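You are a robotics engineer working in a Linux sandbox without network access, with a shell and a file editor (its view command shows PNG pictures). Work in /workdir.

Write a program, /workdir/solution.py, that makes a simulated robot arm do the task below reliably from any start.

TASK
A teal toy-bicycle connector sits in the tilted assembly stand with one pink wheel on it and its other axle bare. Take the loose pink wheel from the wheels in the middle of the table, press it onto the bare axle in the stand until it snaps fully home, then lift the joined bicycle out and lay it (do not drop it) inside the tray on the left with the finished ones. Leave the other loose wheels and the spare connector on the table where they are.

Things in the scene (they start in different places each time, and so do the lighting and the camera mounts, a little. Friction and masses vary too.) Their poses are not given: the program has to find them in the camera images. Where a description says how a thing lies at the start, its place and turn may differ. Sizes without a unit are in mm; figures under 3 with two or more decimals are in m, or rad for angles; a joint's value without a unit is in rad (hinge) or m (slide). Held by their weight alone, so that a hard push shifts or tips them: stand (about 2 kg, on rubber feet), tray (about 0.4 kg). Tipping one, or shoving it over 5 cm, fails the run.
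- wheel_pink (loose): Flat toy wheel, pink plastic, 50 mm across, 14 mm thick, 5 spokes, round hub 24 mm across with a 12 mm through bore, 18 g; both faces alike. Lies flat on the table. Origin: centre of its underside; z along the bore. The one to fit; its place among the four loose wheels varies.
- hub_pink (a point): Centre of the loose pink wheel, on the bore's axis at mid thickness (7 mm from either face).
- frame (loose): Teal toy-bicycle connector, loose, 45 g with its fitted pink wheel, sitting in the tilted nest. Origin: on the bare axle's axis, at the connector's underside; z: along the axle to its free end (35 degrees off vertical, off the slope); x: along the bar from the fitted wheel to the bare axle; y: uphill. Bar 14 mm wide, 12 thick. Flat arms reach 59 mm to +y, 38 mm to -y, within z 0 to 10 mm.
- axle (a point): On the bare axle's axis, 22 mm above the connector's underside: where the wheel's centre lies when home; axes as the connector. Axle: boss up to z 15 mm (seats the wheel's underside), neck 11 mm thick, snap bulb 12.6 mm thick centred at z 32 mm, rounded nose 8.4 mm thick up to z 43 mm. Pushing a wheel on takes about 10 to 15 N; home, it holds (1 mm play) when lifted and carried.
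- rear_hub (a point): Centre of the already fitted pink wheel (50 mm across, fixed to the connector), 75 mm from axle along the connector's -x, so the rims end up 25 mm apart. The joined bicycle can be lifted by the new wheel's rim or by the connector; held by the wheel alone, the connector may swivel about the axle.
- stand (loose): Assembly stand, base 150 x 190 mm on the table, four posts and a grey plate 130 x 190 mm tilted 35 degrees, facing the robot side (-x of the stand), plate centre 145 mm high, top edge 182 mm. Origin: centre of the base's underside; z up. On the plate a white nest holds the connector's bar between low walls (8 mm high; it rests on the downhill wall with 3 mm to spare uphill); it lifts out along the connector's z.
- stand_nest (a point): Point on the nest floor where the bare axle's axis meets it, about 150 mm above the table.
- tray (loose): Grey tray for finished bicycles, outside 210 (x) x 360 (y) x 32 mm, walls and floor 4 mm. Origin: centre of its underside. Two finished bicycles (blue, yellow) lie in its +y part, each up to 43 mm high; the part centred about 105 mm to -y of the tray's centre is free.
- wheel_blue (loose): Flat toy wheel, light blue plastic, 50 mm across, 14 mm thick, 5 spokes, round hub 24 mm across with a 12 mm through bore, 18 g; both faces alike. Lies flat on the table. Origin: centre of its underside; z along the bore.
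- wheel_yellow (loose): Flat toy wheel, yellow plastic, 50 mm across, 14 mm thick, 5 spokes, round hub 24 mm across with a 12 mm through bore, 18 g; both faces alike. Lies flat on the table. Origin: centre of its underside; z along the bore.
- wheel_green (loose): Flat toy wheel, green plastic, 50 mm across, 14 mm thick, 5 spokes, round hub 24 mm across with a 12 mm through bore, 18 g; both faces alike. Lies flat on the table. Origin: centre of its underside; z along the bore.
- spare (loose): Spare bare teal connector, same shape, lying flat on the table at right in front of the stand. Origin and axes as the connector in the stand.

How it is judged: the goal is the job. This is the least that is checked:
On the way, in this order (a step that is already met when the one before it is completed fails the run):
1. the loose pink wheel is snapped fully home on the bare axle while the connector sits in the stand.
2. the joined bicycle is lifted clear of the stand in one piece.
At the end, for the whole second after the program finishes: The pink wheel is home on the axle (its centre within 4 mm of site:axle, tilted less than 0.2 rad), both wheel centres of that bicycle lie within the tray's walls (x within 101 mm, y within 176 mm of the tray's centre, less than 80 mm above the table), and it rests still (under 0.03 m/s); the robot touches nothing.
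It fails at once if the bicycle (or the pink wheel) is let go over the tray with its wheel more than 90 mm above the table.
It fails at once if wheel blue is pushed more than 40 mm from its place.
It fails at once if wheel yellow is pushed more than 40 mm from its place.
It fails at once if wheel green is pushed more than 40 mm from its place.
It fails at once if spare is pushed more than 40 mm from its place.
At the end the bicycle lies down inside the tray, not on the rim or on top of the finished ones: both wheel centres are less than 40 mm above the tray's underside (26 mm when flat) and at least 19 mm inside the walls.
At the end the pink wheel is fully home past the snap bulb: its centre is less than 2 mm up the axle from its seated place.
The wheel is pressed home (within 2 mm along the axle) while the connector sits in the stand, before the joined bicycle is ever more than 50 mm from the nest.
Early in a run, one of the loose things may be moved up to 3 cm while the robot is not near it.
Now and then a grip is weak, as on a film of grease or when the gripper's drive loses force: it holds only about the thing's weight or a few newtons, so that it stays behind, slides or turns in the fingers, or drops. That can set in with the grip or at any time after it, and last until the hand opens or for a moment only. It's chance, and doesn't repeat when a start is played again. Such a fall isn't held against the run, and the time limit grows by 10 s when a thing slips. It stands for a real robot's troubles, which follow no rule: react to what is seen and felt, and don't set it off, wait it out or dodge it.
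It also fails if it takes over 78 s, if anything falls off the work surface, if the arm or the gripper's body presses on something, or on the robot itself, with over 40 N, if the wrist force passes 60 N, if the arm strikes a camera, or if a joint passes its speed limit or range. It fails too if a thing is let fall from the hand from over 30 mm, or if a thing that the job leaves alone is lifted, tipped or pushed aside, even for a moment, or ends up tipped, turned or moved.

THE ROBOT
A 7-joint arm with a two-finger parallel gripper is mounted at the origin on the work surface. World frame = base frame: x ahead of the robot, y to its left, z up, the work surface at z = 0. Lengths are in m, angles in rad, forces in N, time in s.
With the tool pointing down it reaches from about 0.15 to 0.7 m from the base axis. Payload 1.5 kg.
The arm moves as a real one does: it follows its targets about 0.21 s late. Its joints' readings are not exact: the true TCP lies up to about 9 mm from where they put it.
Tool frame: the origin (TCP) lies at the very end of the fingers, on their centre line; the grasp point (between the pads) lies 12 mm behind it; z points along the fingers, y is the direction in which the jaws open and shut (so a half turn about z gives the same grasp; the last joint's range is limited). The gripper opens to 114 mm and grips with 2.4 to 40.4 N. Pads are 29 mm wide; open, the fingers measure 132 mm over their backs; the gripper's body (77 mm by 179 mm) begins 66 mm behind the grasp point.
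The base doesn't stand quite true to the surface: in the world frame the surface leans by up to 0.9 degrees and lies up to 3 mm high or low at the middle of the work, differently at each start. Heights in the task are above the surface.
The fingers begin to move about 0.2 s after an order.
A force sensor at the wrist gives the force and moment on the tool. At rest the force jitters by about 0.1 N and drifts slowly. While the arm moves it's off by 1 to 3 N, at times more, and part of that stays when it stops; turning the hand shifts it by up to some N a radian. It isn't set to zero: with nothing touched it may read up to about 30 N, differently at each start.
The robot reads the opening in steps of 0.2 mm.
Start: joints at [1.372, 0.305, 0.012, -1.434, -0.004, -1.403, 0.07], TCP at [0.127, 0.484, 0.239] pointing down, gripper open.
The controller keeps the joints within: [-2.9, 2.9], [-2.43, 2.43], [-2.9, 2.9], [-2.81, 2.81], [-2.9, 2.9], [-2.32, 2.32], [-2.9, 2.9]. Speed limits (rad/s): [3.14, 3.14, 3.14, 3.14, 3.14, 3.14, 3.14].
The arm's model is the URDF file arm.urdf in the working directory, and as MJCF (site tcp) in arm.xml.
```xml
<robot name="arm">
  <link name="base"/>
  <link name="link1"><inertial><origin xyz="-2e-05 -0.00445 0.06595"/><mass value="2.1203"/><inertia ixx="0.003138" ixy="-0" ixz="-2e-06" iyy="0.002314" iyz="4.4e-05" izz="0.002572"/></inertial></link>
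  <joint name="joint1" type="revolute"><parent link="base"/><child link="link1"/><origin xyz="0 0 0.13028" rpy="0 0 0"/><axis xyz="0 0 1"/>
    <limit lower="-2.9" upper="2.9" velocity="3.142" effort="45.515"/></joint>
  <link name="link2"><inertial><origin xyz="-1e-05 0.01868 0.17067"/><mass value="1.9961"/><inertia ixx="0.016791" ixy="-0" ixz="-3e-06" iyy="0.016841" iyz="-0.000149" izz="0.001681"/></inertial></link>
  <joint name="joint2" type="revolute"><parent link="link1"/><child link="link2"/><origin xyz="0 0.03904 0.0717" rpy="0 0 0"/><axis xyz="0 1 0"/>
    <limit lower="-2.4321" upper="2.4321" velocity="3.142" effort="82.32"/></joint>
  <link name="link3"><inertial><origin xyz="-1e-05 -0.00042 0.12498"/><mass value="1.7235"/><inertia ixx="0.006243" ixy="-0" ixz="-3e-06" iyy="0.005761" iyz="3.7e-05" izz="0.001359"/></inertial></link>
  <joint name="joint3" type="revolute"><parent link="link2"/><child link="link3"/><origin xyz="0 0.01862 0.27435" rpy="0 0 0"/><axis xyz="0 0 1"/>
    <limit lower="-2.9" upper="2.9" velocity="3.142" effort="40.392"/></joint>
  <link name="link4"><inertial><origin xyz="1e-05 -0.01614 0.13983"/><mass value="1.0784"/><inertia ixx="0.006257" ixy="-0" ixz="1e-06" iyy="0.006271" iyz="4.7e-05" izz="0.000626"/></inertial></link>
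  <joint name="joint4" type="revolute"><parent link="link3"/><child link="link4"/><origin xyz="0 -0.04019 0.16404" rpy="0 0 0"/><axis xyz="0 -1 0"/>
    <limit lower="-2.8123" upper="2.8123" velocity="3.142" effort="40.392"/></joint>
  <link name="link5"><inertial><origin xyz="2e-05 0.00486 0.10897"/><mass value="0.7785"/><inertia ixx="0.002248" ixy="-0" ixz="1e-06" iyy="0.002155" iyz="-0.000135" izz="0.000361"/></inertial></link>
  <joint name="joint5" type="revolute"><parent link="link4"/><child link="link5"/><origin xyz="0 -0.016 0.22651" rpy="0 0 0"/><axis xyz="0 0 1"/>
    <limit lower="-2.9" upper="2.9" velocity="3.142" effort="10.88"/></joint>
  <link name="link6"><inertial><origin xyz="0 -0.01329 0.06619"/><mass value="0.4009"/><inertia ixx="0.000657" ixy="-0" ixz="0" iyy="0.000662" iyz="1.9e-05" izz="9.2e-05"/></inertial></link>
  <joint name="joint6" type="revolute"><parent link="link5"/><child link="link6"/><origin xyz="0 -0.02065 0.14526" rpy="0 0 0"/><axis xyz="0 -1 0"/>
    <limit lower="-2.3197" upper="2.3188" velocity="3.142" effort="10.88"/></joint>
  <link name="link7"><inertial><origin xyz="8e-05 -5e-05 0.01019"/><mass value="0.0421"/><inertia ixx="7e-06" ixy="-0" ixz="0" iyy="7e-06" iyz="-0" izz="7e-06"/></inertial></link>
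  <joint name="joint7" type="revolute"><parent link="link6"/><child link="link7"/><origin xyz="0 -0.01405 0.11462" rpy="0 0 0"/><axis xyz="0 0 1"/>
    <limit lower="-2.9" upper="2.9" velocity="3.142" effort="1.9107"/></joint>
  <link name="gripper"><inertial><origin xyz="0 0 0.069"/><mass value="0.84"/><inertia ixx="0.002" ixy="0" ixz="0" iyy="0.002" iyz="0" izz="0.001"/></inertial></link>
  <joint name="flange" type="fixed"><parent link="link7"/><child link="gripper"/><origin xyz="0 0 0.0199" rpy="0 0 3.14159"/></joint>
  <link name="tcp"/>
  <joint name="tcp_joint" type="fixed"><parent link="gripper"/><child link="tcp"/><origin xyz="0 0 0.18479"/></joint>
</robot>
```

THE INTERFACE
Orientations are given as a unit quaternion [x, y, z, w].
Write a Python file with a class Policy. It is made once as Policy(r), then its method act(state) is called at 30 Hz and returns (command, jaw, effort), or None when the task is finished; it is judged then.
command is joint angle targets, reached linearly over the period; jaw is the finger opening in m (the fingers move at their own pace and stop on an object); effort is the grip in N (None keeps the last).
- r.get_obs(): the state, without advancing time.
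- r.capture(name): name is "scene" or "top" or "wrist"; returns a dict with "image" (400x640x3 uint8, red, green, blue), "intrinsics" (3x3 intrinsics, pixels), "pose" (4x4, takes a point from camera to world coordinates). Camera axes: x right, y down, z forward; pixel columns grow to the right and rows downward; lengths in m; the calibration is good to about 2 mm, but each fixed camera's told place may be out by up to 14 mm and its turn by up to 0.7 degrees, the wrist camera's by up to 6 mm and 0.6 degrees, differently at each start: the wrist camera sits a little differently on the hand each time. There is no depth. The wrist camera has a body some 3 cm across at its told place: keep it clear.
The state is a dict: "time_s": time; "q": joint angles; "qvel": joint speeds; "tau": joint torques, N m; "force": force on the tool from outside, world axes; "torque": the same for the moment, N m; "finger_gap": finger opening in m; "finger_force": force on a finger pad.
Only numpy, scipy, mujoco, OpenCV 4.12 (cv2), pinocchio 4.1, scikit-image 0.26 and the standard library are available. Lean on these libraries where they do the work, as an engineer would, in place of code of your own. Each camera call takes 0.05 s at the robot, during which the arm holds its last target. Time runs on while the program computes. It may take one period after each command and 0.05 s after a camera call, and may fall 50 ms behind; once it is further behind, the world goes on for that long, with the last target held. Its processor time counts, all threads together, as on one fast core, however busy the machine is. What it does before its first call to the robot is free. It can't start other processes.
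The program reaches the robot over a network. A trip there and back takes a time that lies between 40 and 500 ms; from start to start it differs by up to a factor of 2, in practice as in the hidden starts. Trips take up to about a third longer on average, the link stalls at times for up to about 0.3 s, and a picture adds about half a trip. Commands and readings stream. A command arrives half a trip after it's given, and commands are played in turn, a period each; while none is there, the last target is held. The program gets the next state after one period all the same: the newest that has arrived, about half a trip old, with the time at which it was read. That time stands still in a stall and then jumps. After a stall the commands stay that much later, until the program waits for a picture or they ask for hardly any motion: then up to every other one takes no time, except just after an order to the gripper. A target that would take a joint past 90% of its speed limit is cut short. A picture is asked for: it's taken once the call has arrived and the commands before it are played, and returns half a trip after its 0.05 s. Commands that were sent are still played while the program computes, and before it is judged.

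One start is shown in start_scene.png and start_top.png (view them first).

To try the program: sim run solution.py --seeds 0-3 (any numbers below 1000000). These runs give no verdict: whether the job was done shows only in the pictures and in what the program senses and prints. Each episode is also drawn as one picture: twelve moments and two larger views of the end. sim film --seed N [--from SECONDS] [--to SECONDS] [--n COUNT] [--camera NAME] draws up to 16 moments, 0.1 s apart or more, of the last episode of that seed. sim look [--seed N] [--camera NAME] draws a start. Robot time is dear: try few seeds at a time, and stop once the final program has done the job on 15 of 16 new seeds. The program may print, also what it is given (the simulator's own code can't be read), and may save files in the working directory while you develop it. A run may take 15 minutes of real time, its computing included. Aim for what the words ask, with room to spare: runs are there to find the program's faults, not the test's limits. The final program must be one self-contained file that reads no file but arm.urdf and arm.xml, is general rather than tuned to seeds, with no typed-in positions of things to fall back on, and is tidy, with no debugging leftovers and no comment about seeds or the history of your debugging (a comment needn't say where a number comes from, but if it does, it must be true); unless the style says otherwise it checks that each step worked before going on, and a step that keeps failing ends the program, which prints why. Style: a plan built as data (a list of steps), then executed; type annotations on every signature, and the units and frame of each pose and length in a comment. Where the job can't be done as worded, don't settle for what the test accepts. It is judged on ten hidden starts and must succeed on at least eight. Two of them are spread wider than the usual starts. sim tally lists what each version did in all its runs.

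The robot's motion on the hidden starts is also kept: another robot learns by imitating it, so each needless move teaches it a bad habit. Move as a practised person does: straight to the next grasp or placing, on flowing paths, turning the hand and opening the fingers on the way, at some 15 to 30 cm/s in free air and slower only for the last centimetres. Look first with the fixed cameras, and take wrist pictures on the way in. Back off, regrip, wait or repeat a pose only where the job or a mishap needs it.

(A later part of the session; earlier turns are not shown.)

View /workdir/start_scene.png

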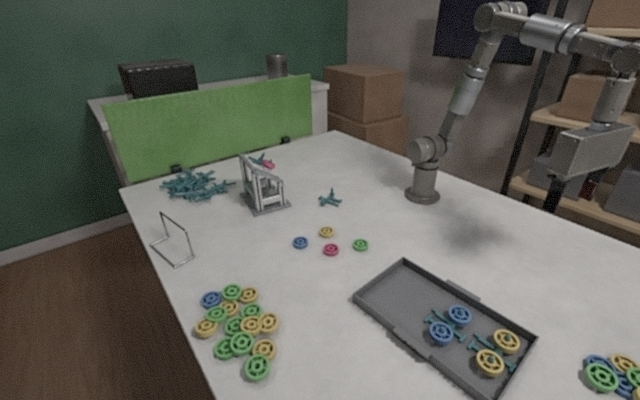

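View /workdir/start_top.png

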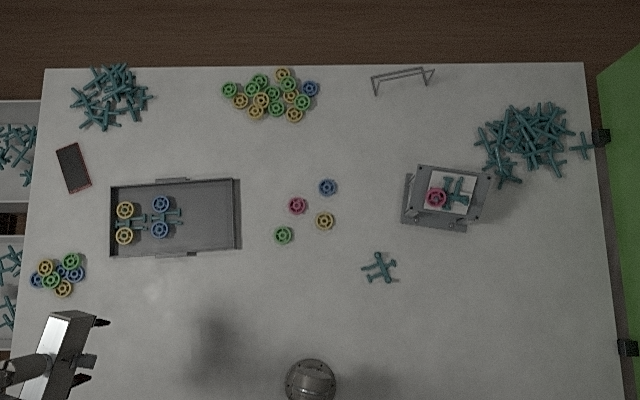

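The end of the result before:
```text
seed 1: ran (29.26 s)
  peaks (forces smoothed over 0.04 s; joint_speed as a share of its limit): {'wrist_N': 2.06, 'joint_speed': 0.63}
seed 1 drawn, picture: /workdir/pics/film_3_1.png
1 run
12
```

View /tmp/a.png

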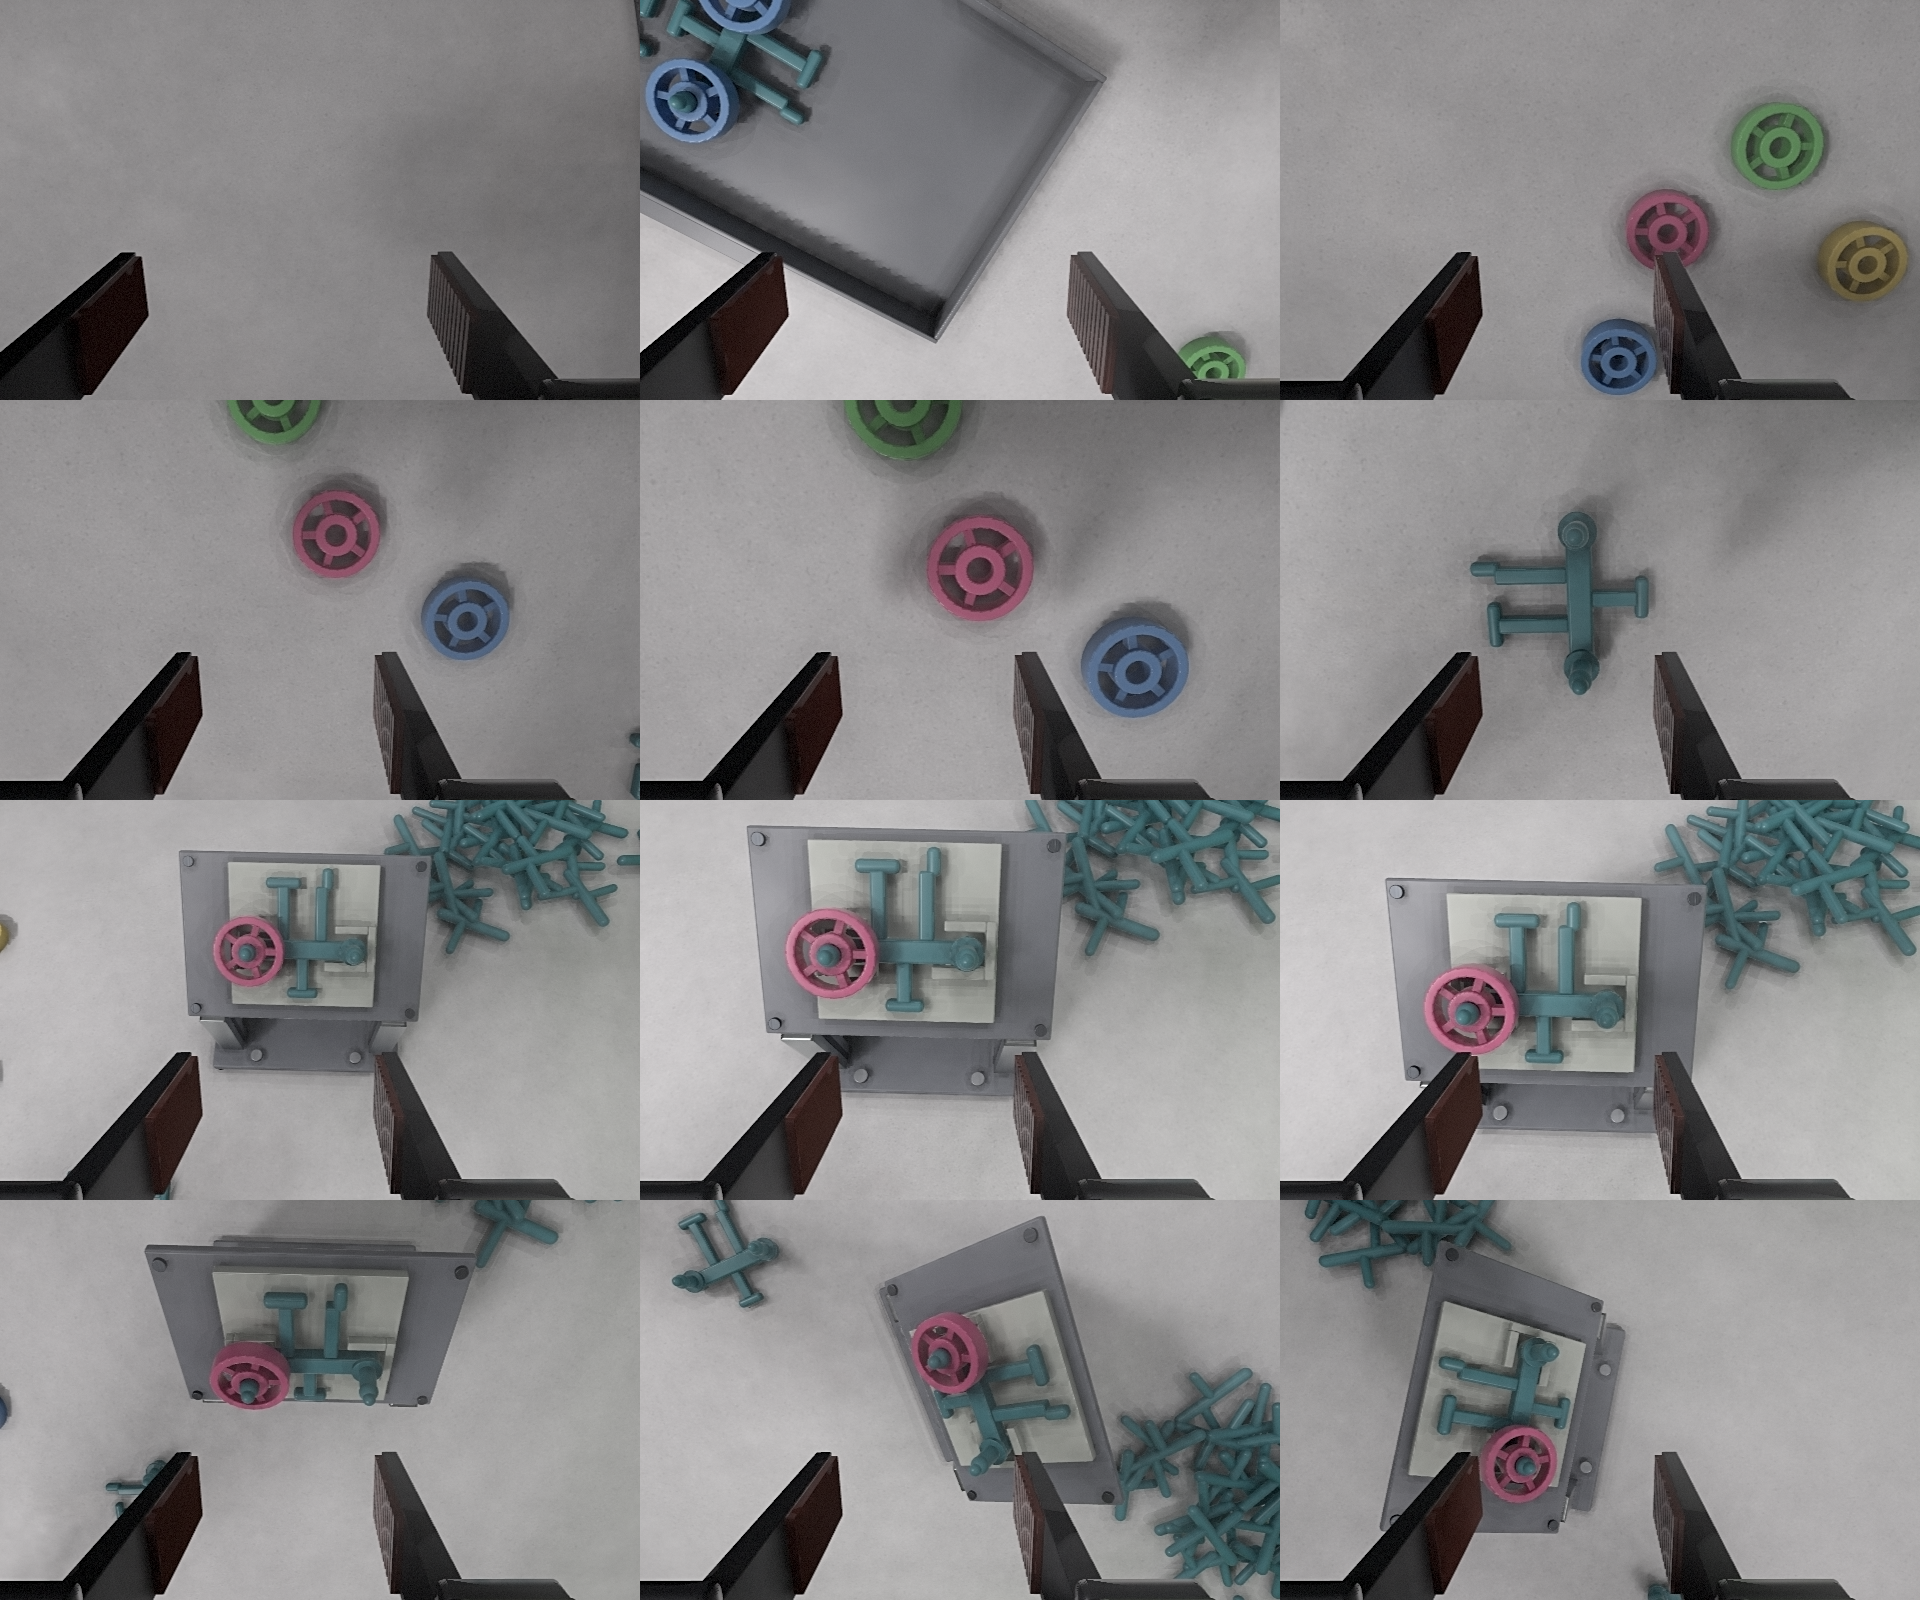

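```bash
cd /workdir; python -c "
import sys;sys.path.insert(0,'dev')
from kin import *
import pickle,cv2,numpy as np
np.set_printoptions(precision=2,suppress=True,linewidth=200)
L,P=pickle.load(open('data/survey1.pkl','rb'))
D={p['tag']:p for p in P}
z=lambda t,x,y:cv2.resize(D[t]['image'][y:y+200,x:x+230,::-1],None,fx=4,fy=4,interpolation=cv2.INTER_CUBIC)
cv2.imwrite('/tmp/a.png',np.vstack([np.hstack([z('s2',135,35),z('spare',170,105)]),np.hstack([z('s4',195,50),z('s2_mv',135,35)])]))
X=np.linalg.inv(fk(L[0][0]['q']))@D['start']['pose']
for p in P[2:]:
    T=fk(L[p['i']-1][1]); Tp=p['pose']@np.linalg.inv(X);Ts=fk(p['st']['q'])
    print(p['tag'],'pic-cmd',(Tp[:3,3]-T[:3,3])*1e3,'st-pic',(Ts[:3,3]-Tp[:3,3])*1e3,'dq',(p['st']['q']-L[p['i']-1][1])*1e3,p['st']['force'],p['st']['finger_gap'])
"; python -c "import matplotlib"
```

View /tmp/a.png

```text
tray_mv pic-cmd [-4.25 -0.03  1.57] st-pic [ 2.46  0.13 -0.93] dq [ 4.81 -2.82 -5.55 -3.93  3.62  0.75 -2.75] [ -1.03 -14.13  -6.39] 0.114027
tray pic-cmd [-0.26  0.23 -0.06] st-pic [ 0.11 -0.2   0.01] dq [-0.09 -0.    0.33 -0.07 -0.05 -0.3  -0.1 ] [ -0.43 -13.76  -6.39] 0.114027
w1_mv pic-cmd [4.53 6.93 1.37] st-pic [-2.95 -6.58 -0.99] dq [ 3.33  6.08 -3.54  9.01  0.46 -7.26  9.86] [  2.06 -13.48  -6.16] 0.070048
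w1 pic-cmd [-0.09  1.    0.01] st-pic [-0.08  0.17  0.  ] dq [ 2.64 -0.01  0.09  0.03  0.18 -0.04 -0.39] [  2.02 -12.95  -6.4 ] 0.070048
w2_mv pic-cmd [-1.93 -0.62  0.59] st-pic [ 0.02 -0.03 -0.01] dq [  3.39  -4.75  -4.92  -4.82   1.77   1.11 -22.82] [ -2.72 -13.05  -5.66] 0.070048
w2 pic-cmd [-0.05 -0.07 -0.06] st-pic [0.02 0.06 0.02] dq [ 0.02  0.05 -0.01 -0.05  0.    0.02  1.01] [ -2.85 -13.34  -6.33] 0.070048
w3_mv pic-cmd [-1.39 -0.19  7.8 ] st-pic [ 0.83  0.29 -5.34] dq [ 4.88 -3.6  -5.63  2.65  2.07 -7.12 -1.43] [ -2.8  -13.46  -6.36] 0.070048
w3 pic-cmd [ 0.01 -0.05  0.01] st-pic [-0.    0.07 -0.  ] dq [ 0.02 -0.02 -0.    0.01  0.02  0.01 -0.04] [ -2.43 -13.51  -6.15] 0.070048
spare_mv pic-cmd [ 0.5   7.09 -2.12] st-pic [-1.81 -5.22  0.96] dq [ 9.17  0.06 -7.22 -4.71  1.83  2.58  1.36] [ -2.81 -13.24  -5.83] 0.070048
spare pic-cmd [ 0.05  0.04 -0.05] st-pic [-0.04  0.    0.02] dq [ 0.1   0.06  0.   -0.03  0.01  0.03 -0.4 ] [ -2.87 -13.24  -6.08] 0.070048
s1_mv pic-cmd [-15.47  20.77  -5.34] st-pic [  9.2  -12.17   3.58] dq [ 20.25 -18.35 -10.46 -19.49 -22.88   1.52  11.1 ] [ -4.05 -12.96  -7.84] 0.070048
s1 pic-cmd [ 0.    0.2  -0.05] st-pic [-0.    0.05  0.  ] dq [ 0.05 -0.01  0.11 -0.02 -0.09 -0.62 -0.07] [ -4.18 -13.39  -8.18] 0.070048
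s2_mv pic-cmd [-4.93  3.05 10.66] st-pic [ 2.79 -1.61 -6.13] dq [  5.65  -6.91  -9.53   3.08  -1.97 -11.24   3.91] [ -3.9  -12.98  -8.33] 0.070048
s2 pic-cmd [ 0.01 -0.09  0.05] st-pic [-0.    0.08 -0.03] dq [ 0.01 -0.02 -0.01  0.01  0.01  0.01 -0.  ] [ -4.03 -13.18  -8.09] 0.070048
s3_mv pic-cmd [-5.71  0.1  -2.04] st-pic [3.74 0.5  1.12] dq [ 0.56 -0.95 -4.88 -4.11  3.96 -1.25 -7.05] [ -4.1  -13.13  -8.21] 0.070048
s3 pic-cmd [-0.14 -0.2   0.  ] st-pic [-0.03  0.05  0.01] dq [-0.26 -0.04 -0.11 -0.02 -0.05  0.01 -0.01] [ -3.9  -13.4   -8.12] 0.070048
s4_mv pic-cmd [  2.67   1.38 -11.93] st-pic [2.26 2.44 6.75] dq [ -7.64 -20.83  -4.03 -44.91  41.24  53.43 -23.87] [ -2.14 -13.42  -5.96] 0.070048
s4 pic-cmd [-0.85 -1.12  0.01] st-pic [ 0.28  0.42 -0.02] dq [-1.7  -0.05  0.05 -0.07  0.28  0.1   0.33] [ -2.69 -12.91  -5.92] 0.070048
s5_mv pic-cmd [ 2.43 -0.36 -2.32] st-pic [-0.03  0.02 -0.  ] dq [ 1.05  7.4   1.87  5.73 -0.77 -1.01 19.34] [  2.43 -13.97  -6.29] 0.070048
s5 pic-cmd [ 0.08 -0.05  0.05] st-pic [-0.11  0.01  0.  ] dq [-0.11 -0.07  0.1   0.04 -0.07 -0.03 -0.18] [  2.05 -13.53  -6.3 ] 0.070048
s6_mv pic-cmd [0.31 1.17 2.72] st-pic [ 0.28 -0.   -1.64] dq [  8.61  -0.28 -10.77   1.33   6.79   0.74  -5.03] [-3.55 -7.15 -7.02] 0.070048
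s6 pic-cmd [-0.37 -0.42  0.17] st-pic [0.07 0.03 0.02] dq [-0.88 -0.3  -0.01  0.07  0.04  0.05  0.72] [-3.44 -7.32 -6.99] 0.070048
Traceback (most recent call last):
  File "<string>", line 1, in <module>
    import matplotlib
ModuleNotFoundError: No module named 'matplotlib'
```

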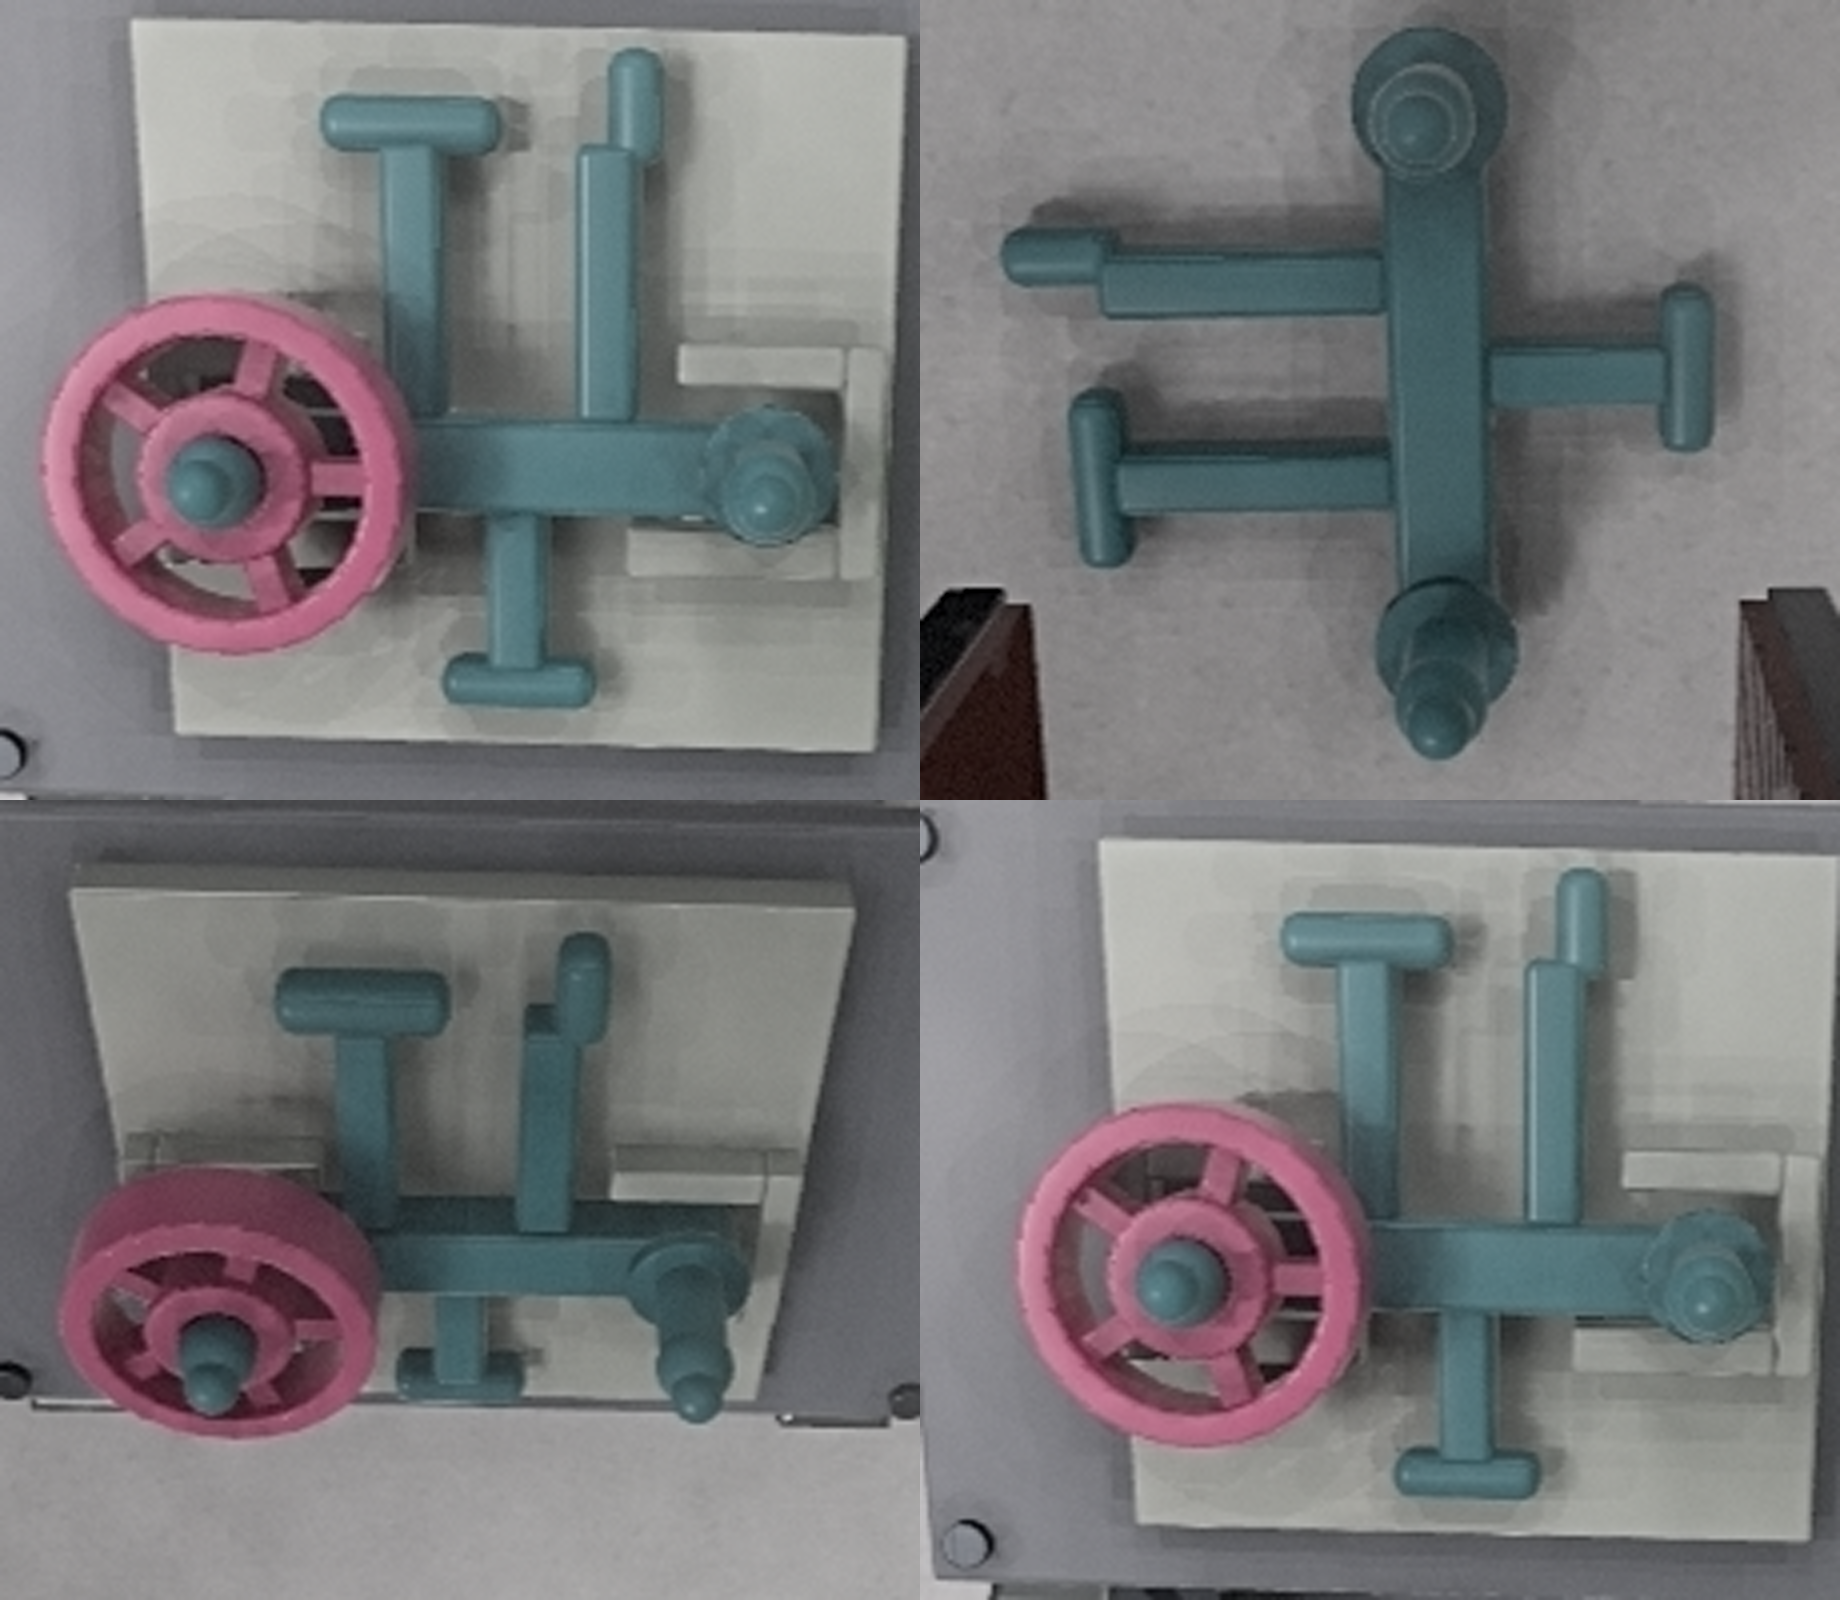

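```bash
cd /workdir; cat > dev/vis.py <<'E'
import numpy as np, cv2
from scipy.spatial.transform import Rotation as Rot
def se3(p=(0,0,0),R=None):
    T=np.eye(4);T[:3,3]=p
    if R is not None:T[:3,:3]=R
    return T
def ap(T,p): return p@T[:3,:3].T+T[:3,3]
def twist(v): return se3(v[:3],Rot.from_rotvec(v[3:]).as_matrix())
def cyl(x,r,z0,z1,n=32):
    a=np.arange(n)*2*np.pi/n
    return np.vstack([np.c_[x+r*np.cos(a),r*np.sin(a),np.full(n,z)] for z in (z0,z1)])*1e-3
def box(x,y,z): return np.array([(a,b,c) for a in x for b in y for c in z])*1e-3
k=np.arange(150)+.5; zz=1-2*k/150; SPH=np.c_[np.sqrt(1-zz**2)*np.cos(2.39996*k),np.sqrt(1-zz**2)*np.sin(2.39996*k),zz]
def cap(a,b,r): return np.vstack([a+r*SPH,b+r*SPH])*1e-3
P0=dict(bw=7,br=10,hx=-24,hw=4,hy=46,hz0=0,hz1=10,cx=-20,cy0=47,cy1=55,cr=4,cz=5,tx=-51,ty=47,tl=8,tr=4,dx=-37.5,dy=-34.5,dl=8,dr=3.5,wr=25,dz1=10)
def model(p,wheel=True):
    g=type('o',(),p)
    parts=[box((-75,0),(-g.bw,g.bw),(0,12)),box((g.hx-g.hw,g.hx+g.hw),(0,g.hy),(g.hz0,g.hz1)),cap((g.cx,g.cy0,g.cz),(g.cx,g.cy1,g.cz),g.cr),
      box((g.tx-g.hw,g.tx+g.hw),(0,g.ty),(g.hz0,g.hz1)),cap((g.tx-g.tl,g.ty,g.cz),(g.tx+g.tl,g.ty,g.cz),g.tr),
      box((g.dx-g.hw,g.dx+g.hw),(0,g.dy),(g.hz0,g.dz1)),cap((g.dx-g.dl,g.dy,g.cz),(g.dx+g.dl,g.dy,g.cz),g.dr)]
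    for x in (0,-75): parts+=[cyl(x,g.br,0,15),cyl(x,5.5,15,32),cap((x,0,32),(x,0,32),6.3),cap((x,0,32),(x,0,38.8),4.2)]
    parts=[(0,q) for q in parts]
    if wheel: parts.append((1,cyl(-75,g.wr,15,29,48)))
    return parts
def proj(K,pc): return pc[:,:2]/pc[:,2:]*K[0,0]+K[:2,2]
def maps(im):
    f=im.astype(np.float32); d=f[...,0]-f[...,1]
    return [-d,d]
def outline(parts,K,T,step=3):
    hulls=[];mask=np.zeros((400,640),np.uint8)
    for c,q in parts:
        uv=proj(K,ap(T,q)); h=cv2.convexHull(uv.astype(np.float32),returnPoints=False)[:,0]; hulls.append((uv,h))
        cv2.fillConvexPoly(mask,np.round(uv[h]*8).astype(np.int32),1,shift=3)
    out=[]
    for j,((c,q),(uv,h)) in enumerate(zip(parts,hulls)):
        h2=np.roll(h,-1); e=uv[h2]-uv[h]; l=np.linalg.norm(e,axis=1); cum=np.r_[0,np.cumsum(l)]
        s=np.arange(step/2,cum[-1],step); i=np.searchsorted(cum,s,side='right')-1; f=((s-cum[i])/l[i])
        n=np.c_[e[i,1],-e[i,0]]/l[i,None]; p=uv[h[i]]+f[:,None]*e[i]
        ok=np.ones(len(s),bool)
        for dd in (2,4):
            o=np.round(p+dd*n).astype(int); ok&=(o[:,0]>3)&(o[:,0]<636)&(o[:,1]>3)&(o[:,1]<396); ok&=mask[o[:,1].clip(0,399),o[:,0].clip(0,639)]==0
        out.append((j,c,h[i][ok],h2[i][ok],f[ok],n[ok],p[ok]))
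    return out
def edges(M,p,n,reach):
    t=np.arange(-reach-2,reach+2.01,.5); xy=(p[:,None]+t[None,:,None]*n[:,None]).astype(np.float32)
    v=cv2.remap(M,xy[...,0],xy[...,1],cv2.INTER_LINEAR)
    inside=v[:,:-8]; mid=v[:,4:-4]; outer=v[:,8:]
    # crossing where the profile is half way between its values 2 px to either side
    g=mid-.5*(inside+outer); st=inside-outer; tt=t[4:-4]
    cross=(g[:,:-1]>0)&(g[:,1:]<=0)&(outer[:,:-1]<.45*inside[:,:-1])
    sc=np.where(cross,st[:,:-1],0); k=sc.argmax(1); r=np.arange(len(p))
    off=tt[k]+.5*g[r,k]/(g[r,k]-g[r,k+1]+1e-9)
    return off,sc[r,k]>10
E
cat > dev/ba.py <<'E'
import sys;sys.path.insert(0,'dev')
from vis import *
import pickle
from scipy.optimize import least_squares
np.set_printoptions(precision=2,suppress=True,linewidth=200)
L,P=pickle.load(open('data/survey1.pkl','rb'));D={p['tag']:p for p in P}
K=D['s1']['intrinsics']
# rough start from clicked points: rear tip, bare tip, hook end, T centre, pedal centre
obj=np.array([[-75,0,40],[0,0,40],[-20,55,5],[-51,47,5],[-37.5,-34.5,5]])*1e-3
clk={'s1':[(245,154),(355,156),(328,74),(283,82),(302,192)],'s2':[(185,157),(326,159),(293,53),(237,66),(264,205)],'s3':[(183,215),(327,216),(293,109),(236,120),(264,257)],
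's4':[(248,197),(369,198),(341,90),(285,100),(310,193)],'s5':[(294,160),(337,268),(423,212),(397,165),(304,207)],'s6':[(250,268),(272,150),(166,163),(166,213),(281,213)],'spare':[(299,285),(294,137),(197,169),(214,224),(361,197)]}
Ts={}
for t,c in clk.items():
    _,r,tv=cv2.solvePnP(obj,np.array(c,float),K,None,flags=cv2.SOLVEPNP_SQPNP); Ts[t]=se3(tv[:,0],Rot.from_rotvec(r[:,0]).as_matrix())
for t in list(Ts): Ts[t+'_mv']=np.linalg.inv(D[t+'_mv']['pose'])@D[t]['pose']@Ts[t]
tags=list(Ts);p=dict(P0);keys=list(p)
for it,reach in enumerate([8,5,4,3,2,2]):
    obs={}
    for t in tags:
        M=maps(D[t]['image']);o=[]
        for j,c,a,b,f,n,uv in outline(model(p,not t.startswith('spare')),K,Ts[t]):
            if len(a)==0: continue
            off,ok=edges(M[c],uv,n,reach);o.append((j,a[ok],b[ok],f[ok],n[ok],(uv+off[:,None]*n)[ok]))
        obs[t]=o
    def res(x,split=False):
        pp=dict(zip(keys,x[:len(keys)])) if it>1 else p; m=model(pp);R=[]
        for i,t in enumerate(tags):
            T=Ts[t]@twist(x[len(keys)+6*i:][:6]*1e-3)
            X=np.vstack([m[j][1][a]*(1-f[:,None])+m[j][1][b]*f[:,None] for j,a,b,f,n,uv in obs[t]])
            R.append(((proj(K,ap(T,X))-np.vstack([o[5] for o in obs[t]]))*np.vstack([o[4] for o in obs[t]])).sum(1))
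        if split:return R
        return np.r_[np.concatenate(R),(x[:len(keys)]-list(P0.values()))*.5]
    s=least_squares(res,np.r_[list(p.values()),np.zeros(6*len(tags))],loss='soft_l1',f_scale=.4,max_nfev=15)
    R=res(s.x,True)
    if it>1:p=dict(zip(keys,s.x))
    for i,t in enumerate(tags):Ts[t]=Ts[t]@twist(s.x[len(keys)+6*i:][:6]*1e-3)
print({k:round(float(v),2) for k,v in p.items()})
for t,r in sorted(zip(tags,R)):
    W=D[t]['pose']@Ts[t];print(t,len(r),np.median(abs(r)).round(2),ap(W,np.array([0,0,.022]))*1e3,Rot.from_matrix(W[:3,:3]).as_euler('ZXY',degrees=True))
pickle.dump(Ts,open('data/Ts.pkl','wb'))
ims=[]
for t in ['s2','s4','s6','spare']:
    im=cv2.resize(D[t]['image'][...,::-1],None,fx=4,fy=4,interpolation=cv2.INTER_CUBIC);o=outline(model(p,t!='spare'),K,Ts[t]);uv=np.vstack([a[6] for a in o])
    for q in uv:cv2.circle(im,tuple(((q+.5)*4-.5).round().astype(int)),1,(0,255,255),-1)
    x,y=(uv.min(0)*4-20).astype(int);ims.append(im[y:y+780,x:x+860])
cv2.imwrite('/tmp/a.png',np.vstack([np.hstack(ims[:2]),np.hstack(ims[2:])]))
E
python dev/ba.py
```

View /tmp/a.png

```text
{'bw': 6.26, 'br': 9.85, 'hx': -23.9, 'hw': 4.21, 'hy': 46.01, 'hz0': 6.63, 'hz1': 9.01, 'cx': -19.93, 'cy0': 47.2, 'cy1': 55.38, 'cr': 3.81, 'cz': 6.79, 'tx': -51.87, 'ty': 48.39, 'tl': 8.91, 'tr': 3.79, 'dx': -37.42, 'dy': -33.49, 'dl': 7.78, 'dr': 3.75, 'wr': 24.54, 'dz1': 8.04}
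s1 245 0.21 [ 474.57 -420.9   164.62] [-91.56  32.69   1.58]
s1_mv 252 0.21 [ 474.35 -420.74  165.01] [-91.47  32.81   0.91]
s2 304 0.24 [ 474.34 -420.85  165.56] [-91.37  32.98   0.06]
s2_mv 296 0.19 [ 474.38 -420.82  165.  ] [-91.58  33.18   0.55]
s3 309 0.23 [ 474.51 -420.88  165.08] [-91.48  33.21   0.35]
s3_mv 314 0.23 [ 474.52 -420.76  165.05] [-91.46  32.94   0.23]
s4 222 0.27 [ 474.32 -420.71  165.39] [-91.78  33.64   0.78]
s4_mv 242 0.28 [ 474.31 -420.82  165.51] [-91.74  33.58   0.75]
s5 216 0.28 [ 472.   -425.9   166.22] [-91.31  33.65   0.01]
s5_mv 218 0.25 [ 472.   -425.54  166.34] [-91.41  33.65   0.18]
s6 258 0.17 [ 480.94 -421.31  164.9 ] [-91.64  33.6    0.58]
s6_mv 261 0.16 [ 480.94 -421.25  164.73] [-91.65  33.5    0.69]
spare 300 0.27 [ 341.82 -217.09   22.95] [ 1.24 -0.69  1.75]
spare_mv 304 0.26 [ 341.7  -217.09   23.45] [ 1.27 -1.05  1.15]
```

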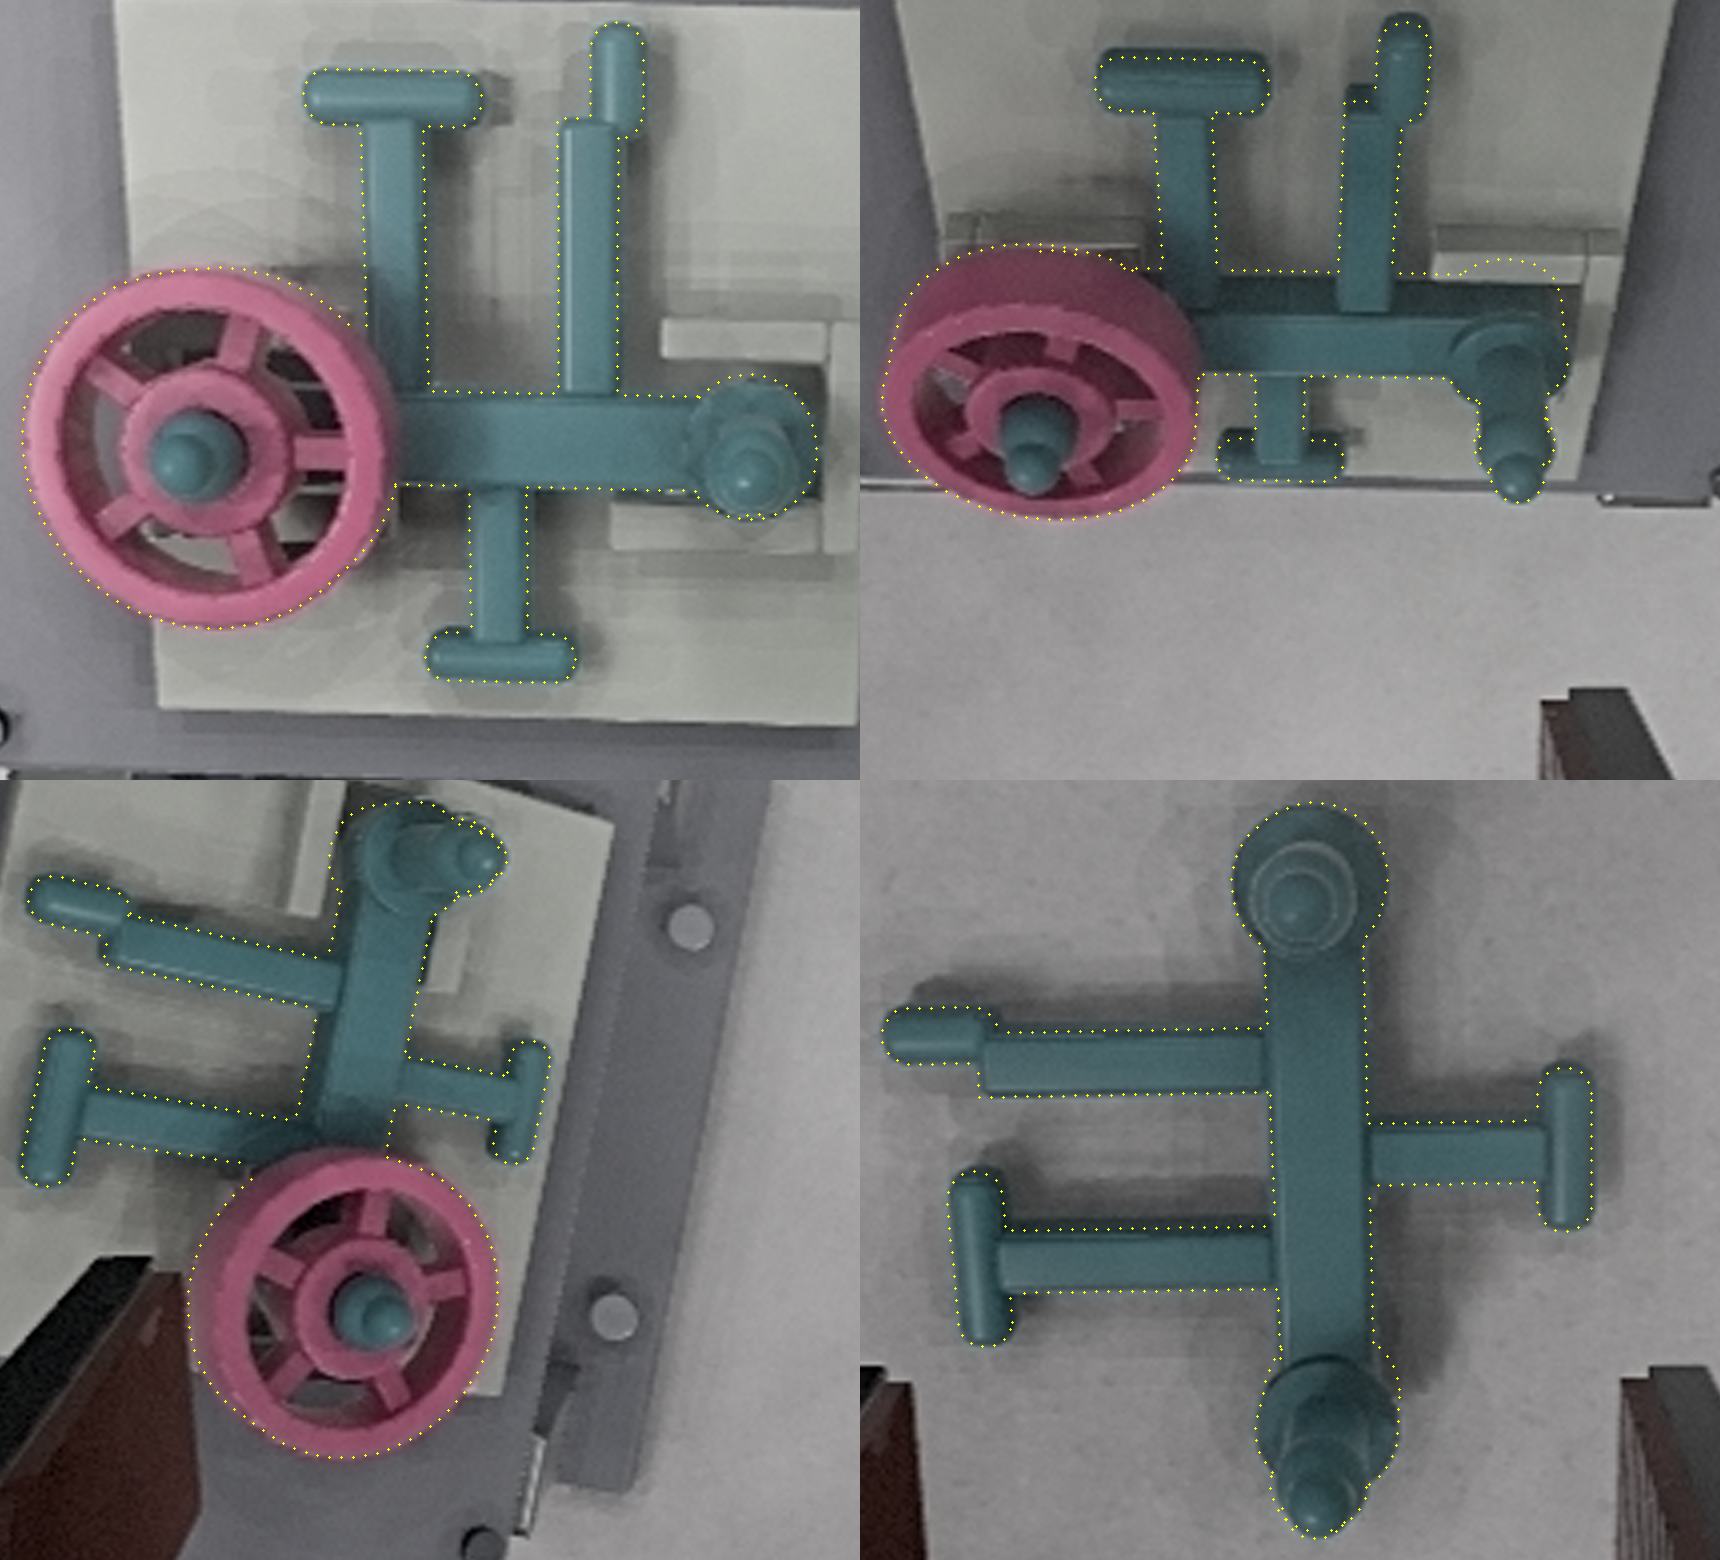

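```bash
cd /workdir; python - <<'E'
s=open('dev/vis.py').read()
s=s.replace("d=f[...,0]-f[...,1]\n","d=200*(f[...,0]-f[...,1])/(f[...,0]+f[...,1]+20)\n")
s=s.replace("cyl(x,g.br,0,15)","cyl(x,g.br,g.bz,15)").replace("dz1=10)","dz1=10,bz=9,be=7,cr2=4,tz=1)").replace("box((-75,0),(-g.bw","box((-75-g.be,g.be),(-g.bw")
s=s.replace("cap((g.cx,g.cy0,g.cz),(g.cx,g.cy1,g.cz),g.cr)","np.vstack([cap((g.cx,g.cy0,g.cz+e),(g.cx,g.cy1,g.cz+e),g.cr) for e in (-g.tz,g.tz)])")
s=s.replace("cap((g.tx-g.tl,g.ty,g.cz),(g.tx+g.tl,g.ty,g.cz),g.tr)","np.vstack([cap((g.tx-g.tl,g.ty,g.cz+e),(g.tx+g.tl,g.ty,g.cz+e),g.tr) for e in (-g.tz,g.tz)])")
s=s.replace("cap((g.dx-g.dl,g.dy,g.cz),(g.dx+g.dl,g.dy,g.cz),g.dr)","np.vstack([cap((g.dx-g.dl,g.dy,g.cz+e),(g.dx+g.dl,g.dy,g.cz+e),g.dr) for e in (-g.tz,g.tz)])")
s=s.replace("cr2=4,","bias=0,")
open('dev/vis.py','w').write(s)
s=open('dev/ba.py').read()
s=s.replace("for o in obs[t]])).sum(1))","for o in obs[t]])).sum(1)-pp['bias'])")
s=s.replace("list(P0.values()))*.5]","list(P0.values()))*np.array([50 if k in ('cz','hz1','dz1','wr') else .5 for k in keys])]")
open('dev/ba.py','w').write(s)
E
python dev/ba.py
```

View /tmp/a.png

```text
{'bw': 6.73, 'br': 10.2, 'hx': -24.08, 'hw': 4.59, 'hy': 46.14, 'hz0': 4.82, 'hz1': 9.98, 'cx': -20.12, 'cy0': 46.67, 'cy1': 55.06, 'cr': 4.17, 'cz': 5.01, 'tx': -51.91, 'ty': 47.93, 'tl': 9.03, 'tr': 4.12, 'dx': -37.5, 'dy': -33.58, 'dl': 8.03, 'dr': 3.97, 'wr': 25.0, 'dz1': 10.0, 'bz': 12.52, 'be': 7.18, 'bias': 0.63, 'tz': 1.3}
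s1 253 0.31 [ 471.37 -420.24  169.68] [-91.3   34.43  -2.62]
s1_mv 266 0.45 [ 472.61 -421.12  167.8 ] [-91.73  33.59   2.36]
s2 318 0.22 [ 473.05 -421.03  167.47] [-91.54  33.73  -0.63]
s2_mv 307 0.24 [ 472.66 -420.89  167.69] [-91.62  34.18  -0.84]
s3 325 0.29 [ 473.58 -421.16  167.16] [-91.54  33.29  -0.13]
s3_mv 326 0.31 [ 473.71 -421.12  166.89] [-91.5   33.16  -0.05]
s4 268 0.28 [ 473.65 -420.8   165.67] [-91.84  33.44   0.22]
s4_mv 289 0.29 [ 473.77 -420.89  165.8 ] [-91.72  33.7    0.22]
s5 259 0.36 [ 471.71 -425.91  166.21] [-91.71  33.81   0.42]
s5_mv 254 0.33 [ 471.68 -425.71  166.06] [-91.65  33.66   0.36]
s6 271 0.34 [ 479.95 -421.32  167.65] [-91.66  33.98  -0.16]
s6_mv 280 0.35 [ 479.94 -421.32  167.66] [-91.62  33.97  -0.09]
spare 324 0.36 [ 342.09 -217.38   23.8 ] [ 1.05 -0.08  1.4 ]
spare_mv 327 0.47 [ 342.11 -217.49   23.7 ] [1.02 0.04 1.68]
```

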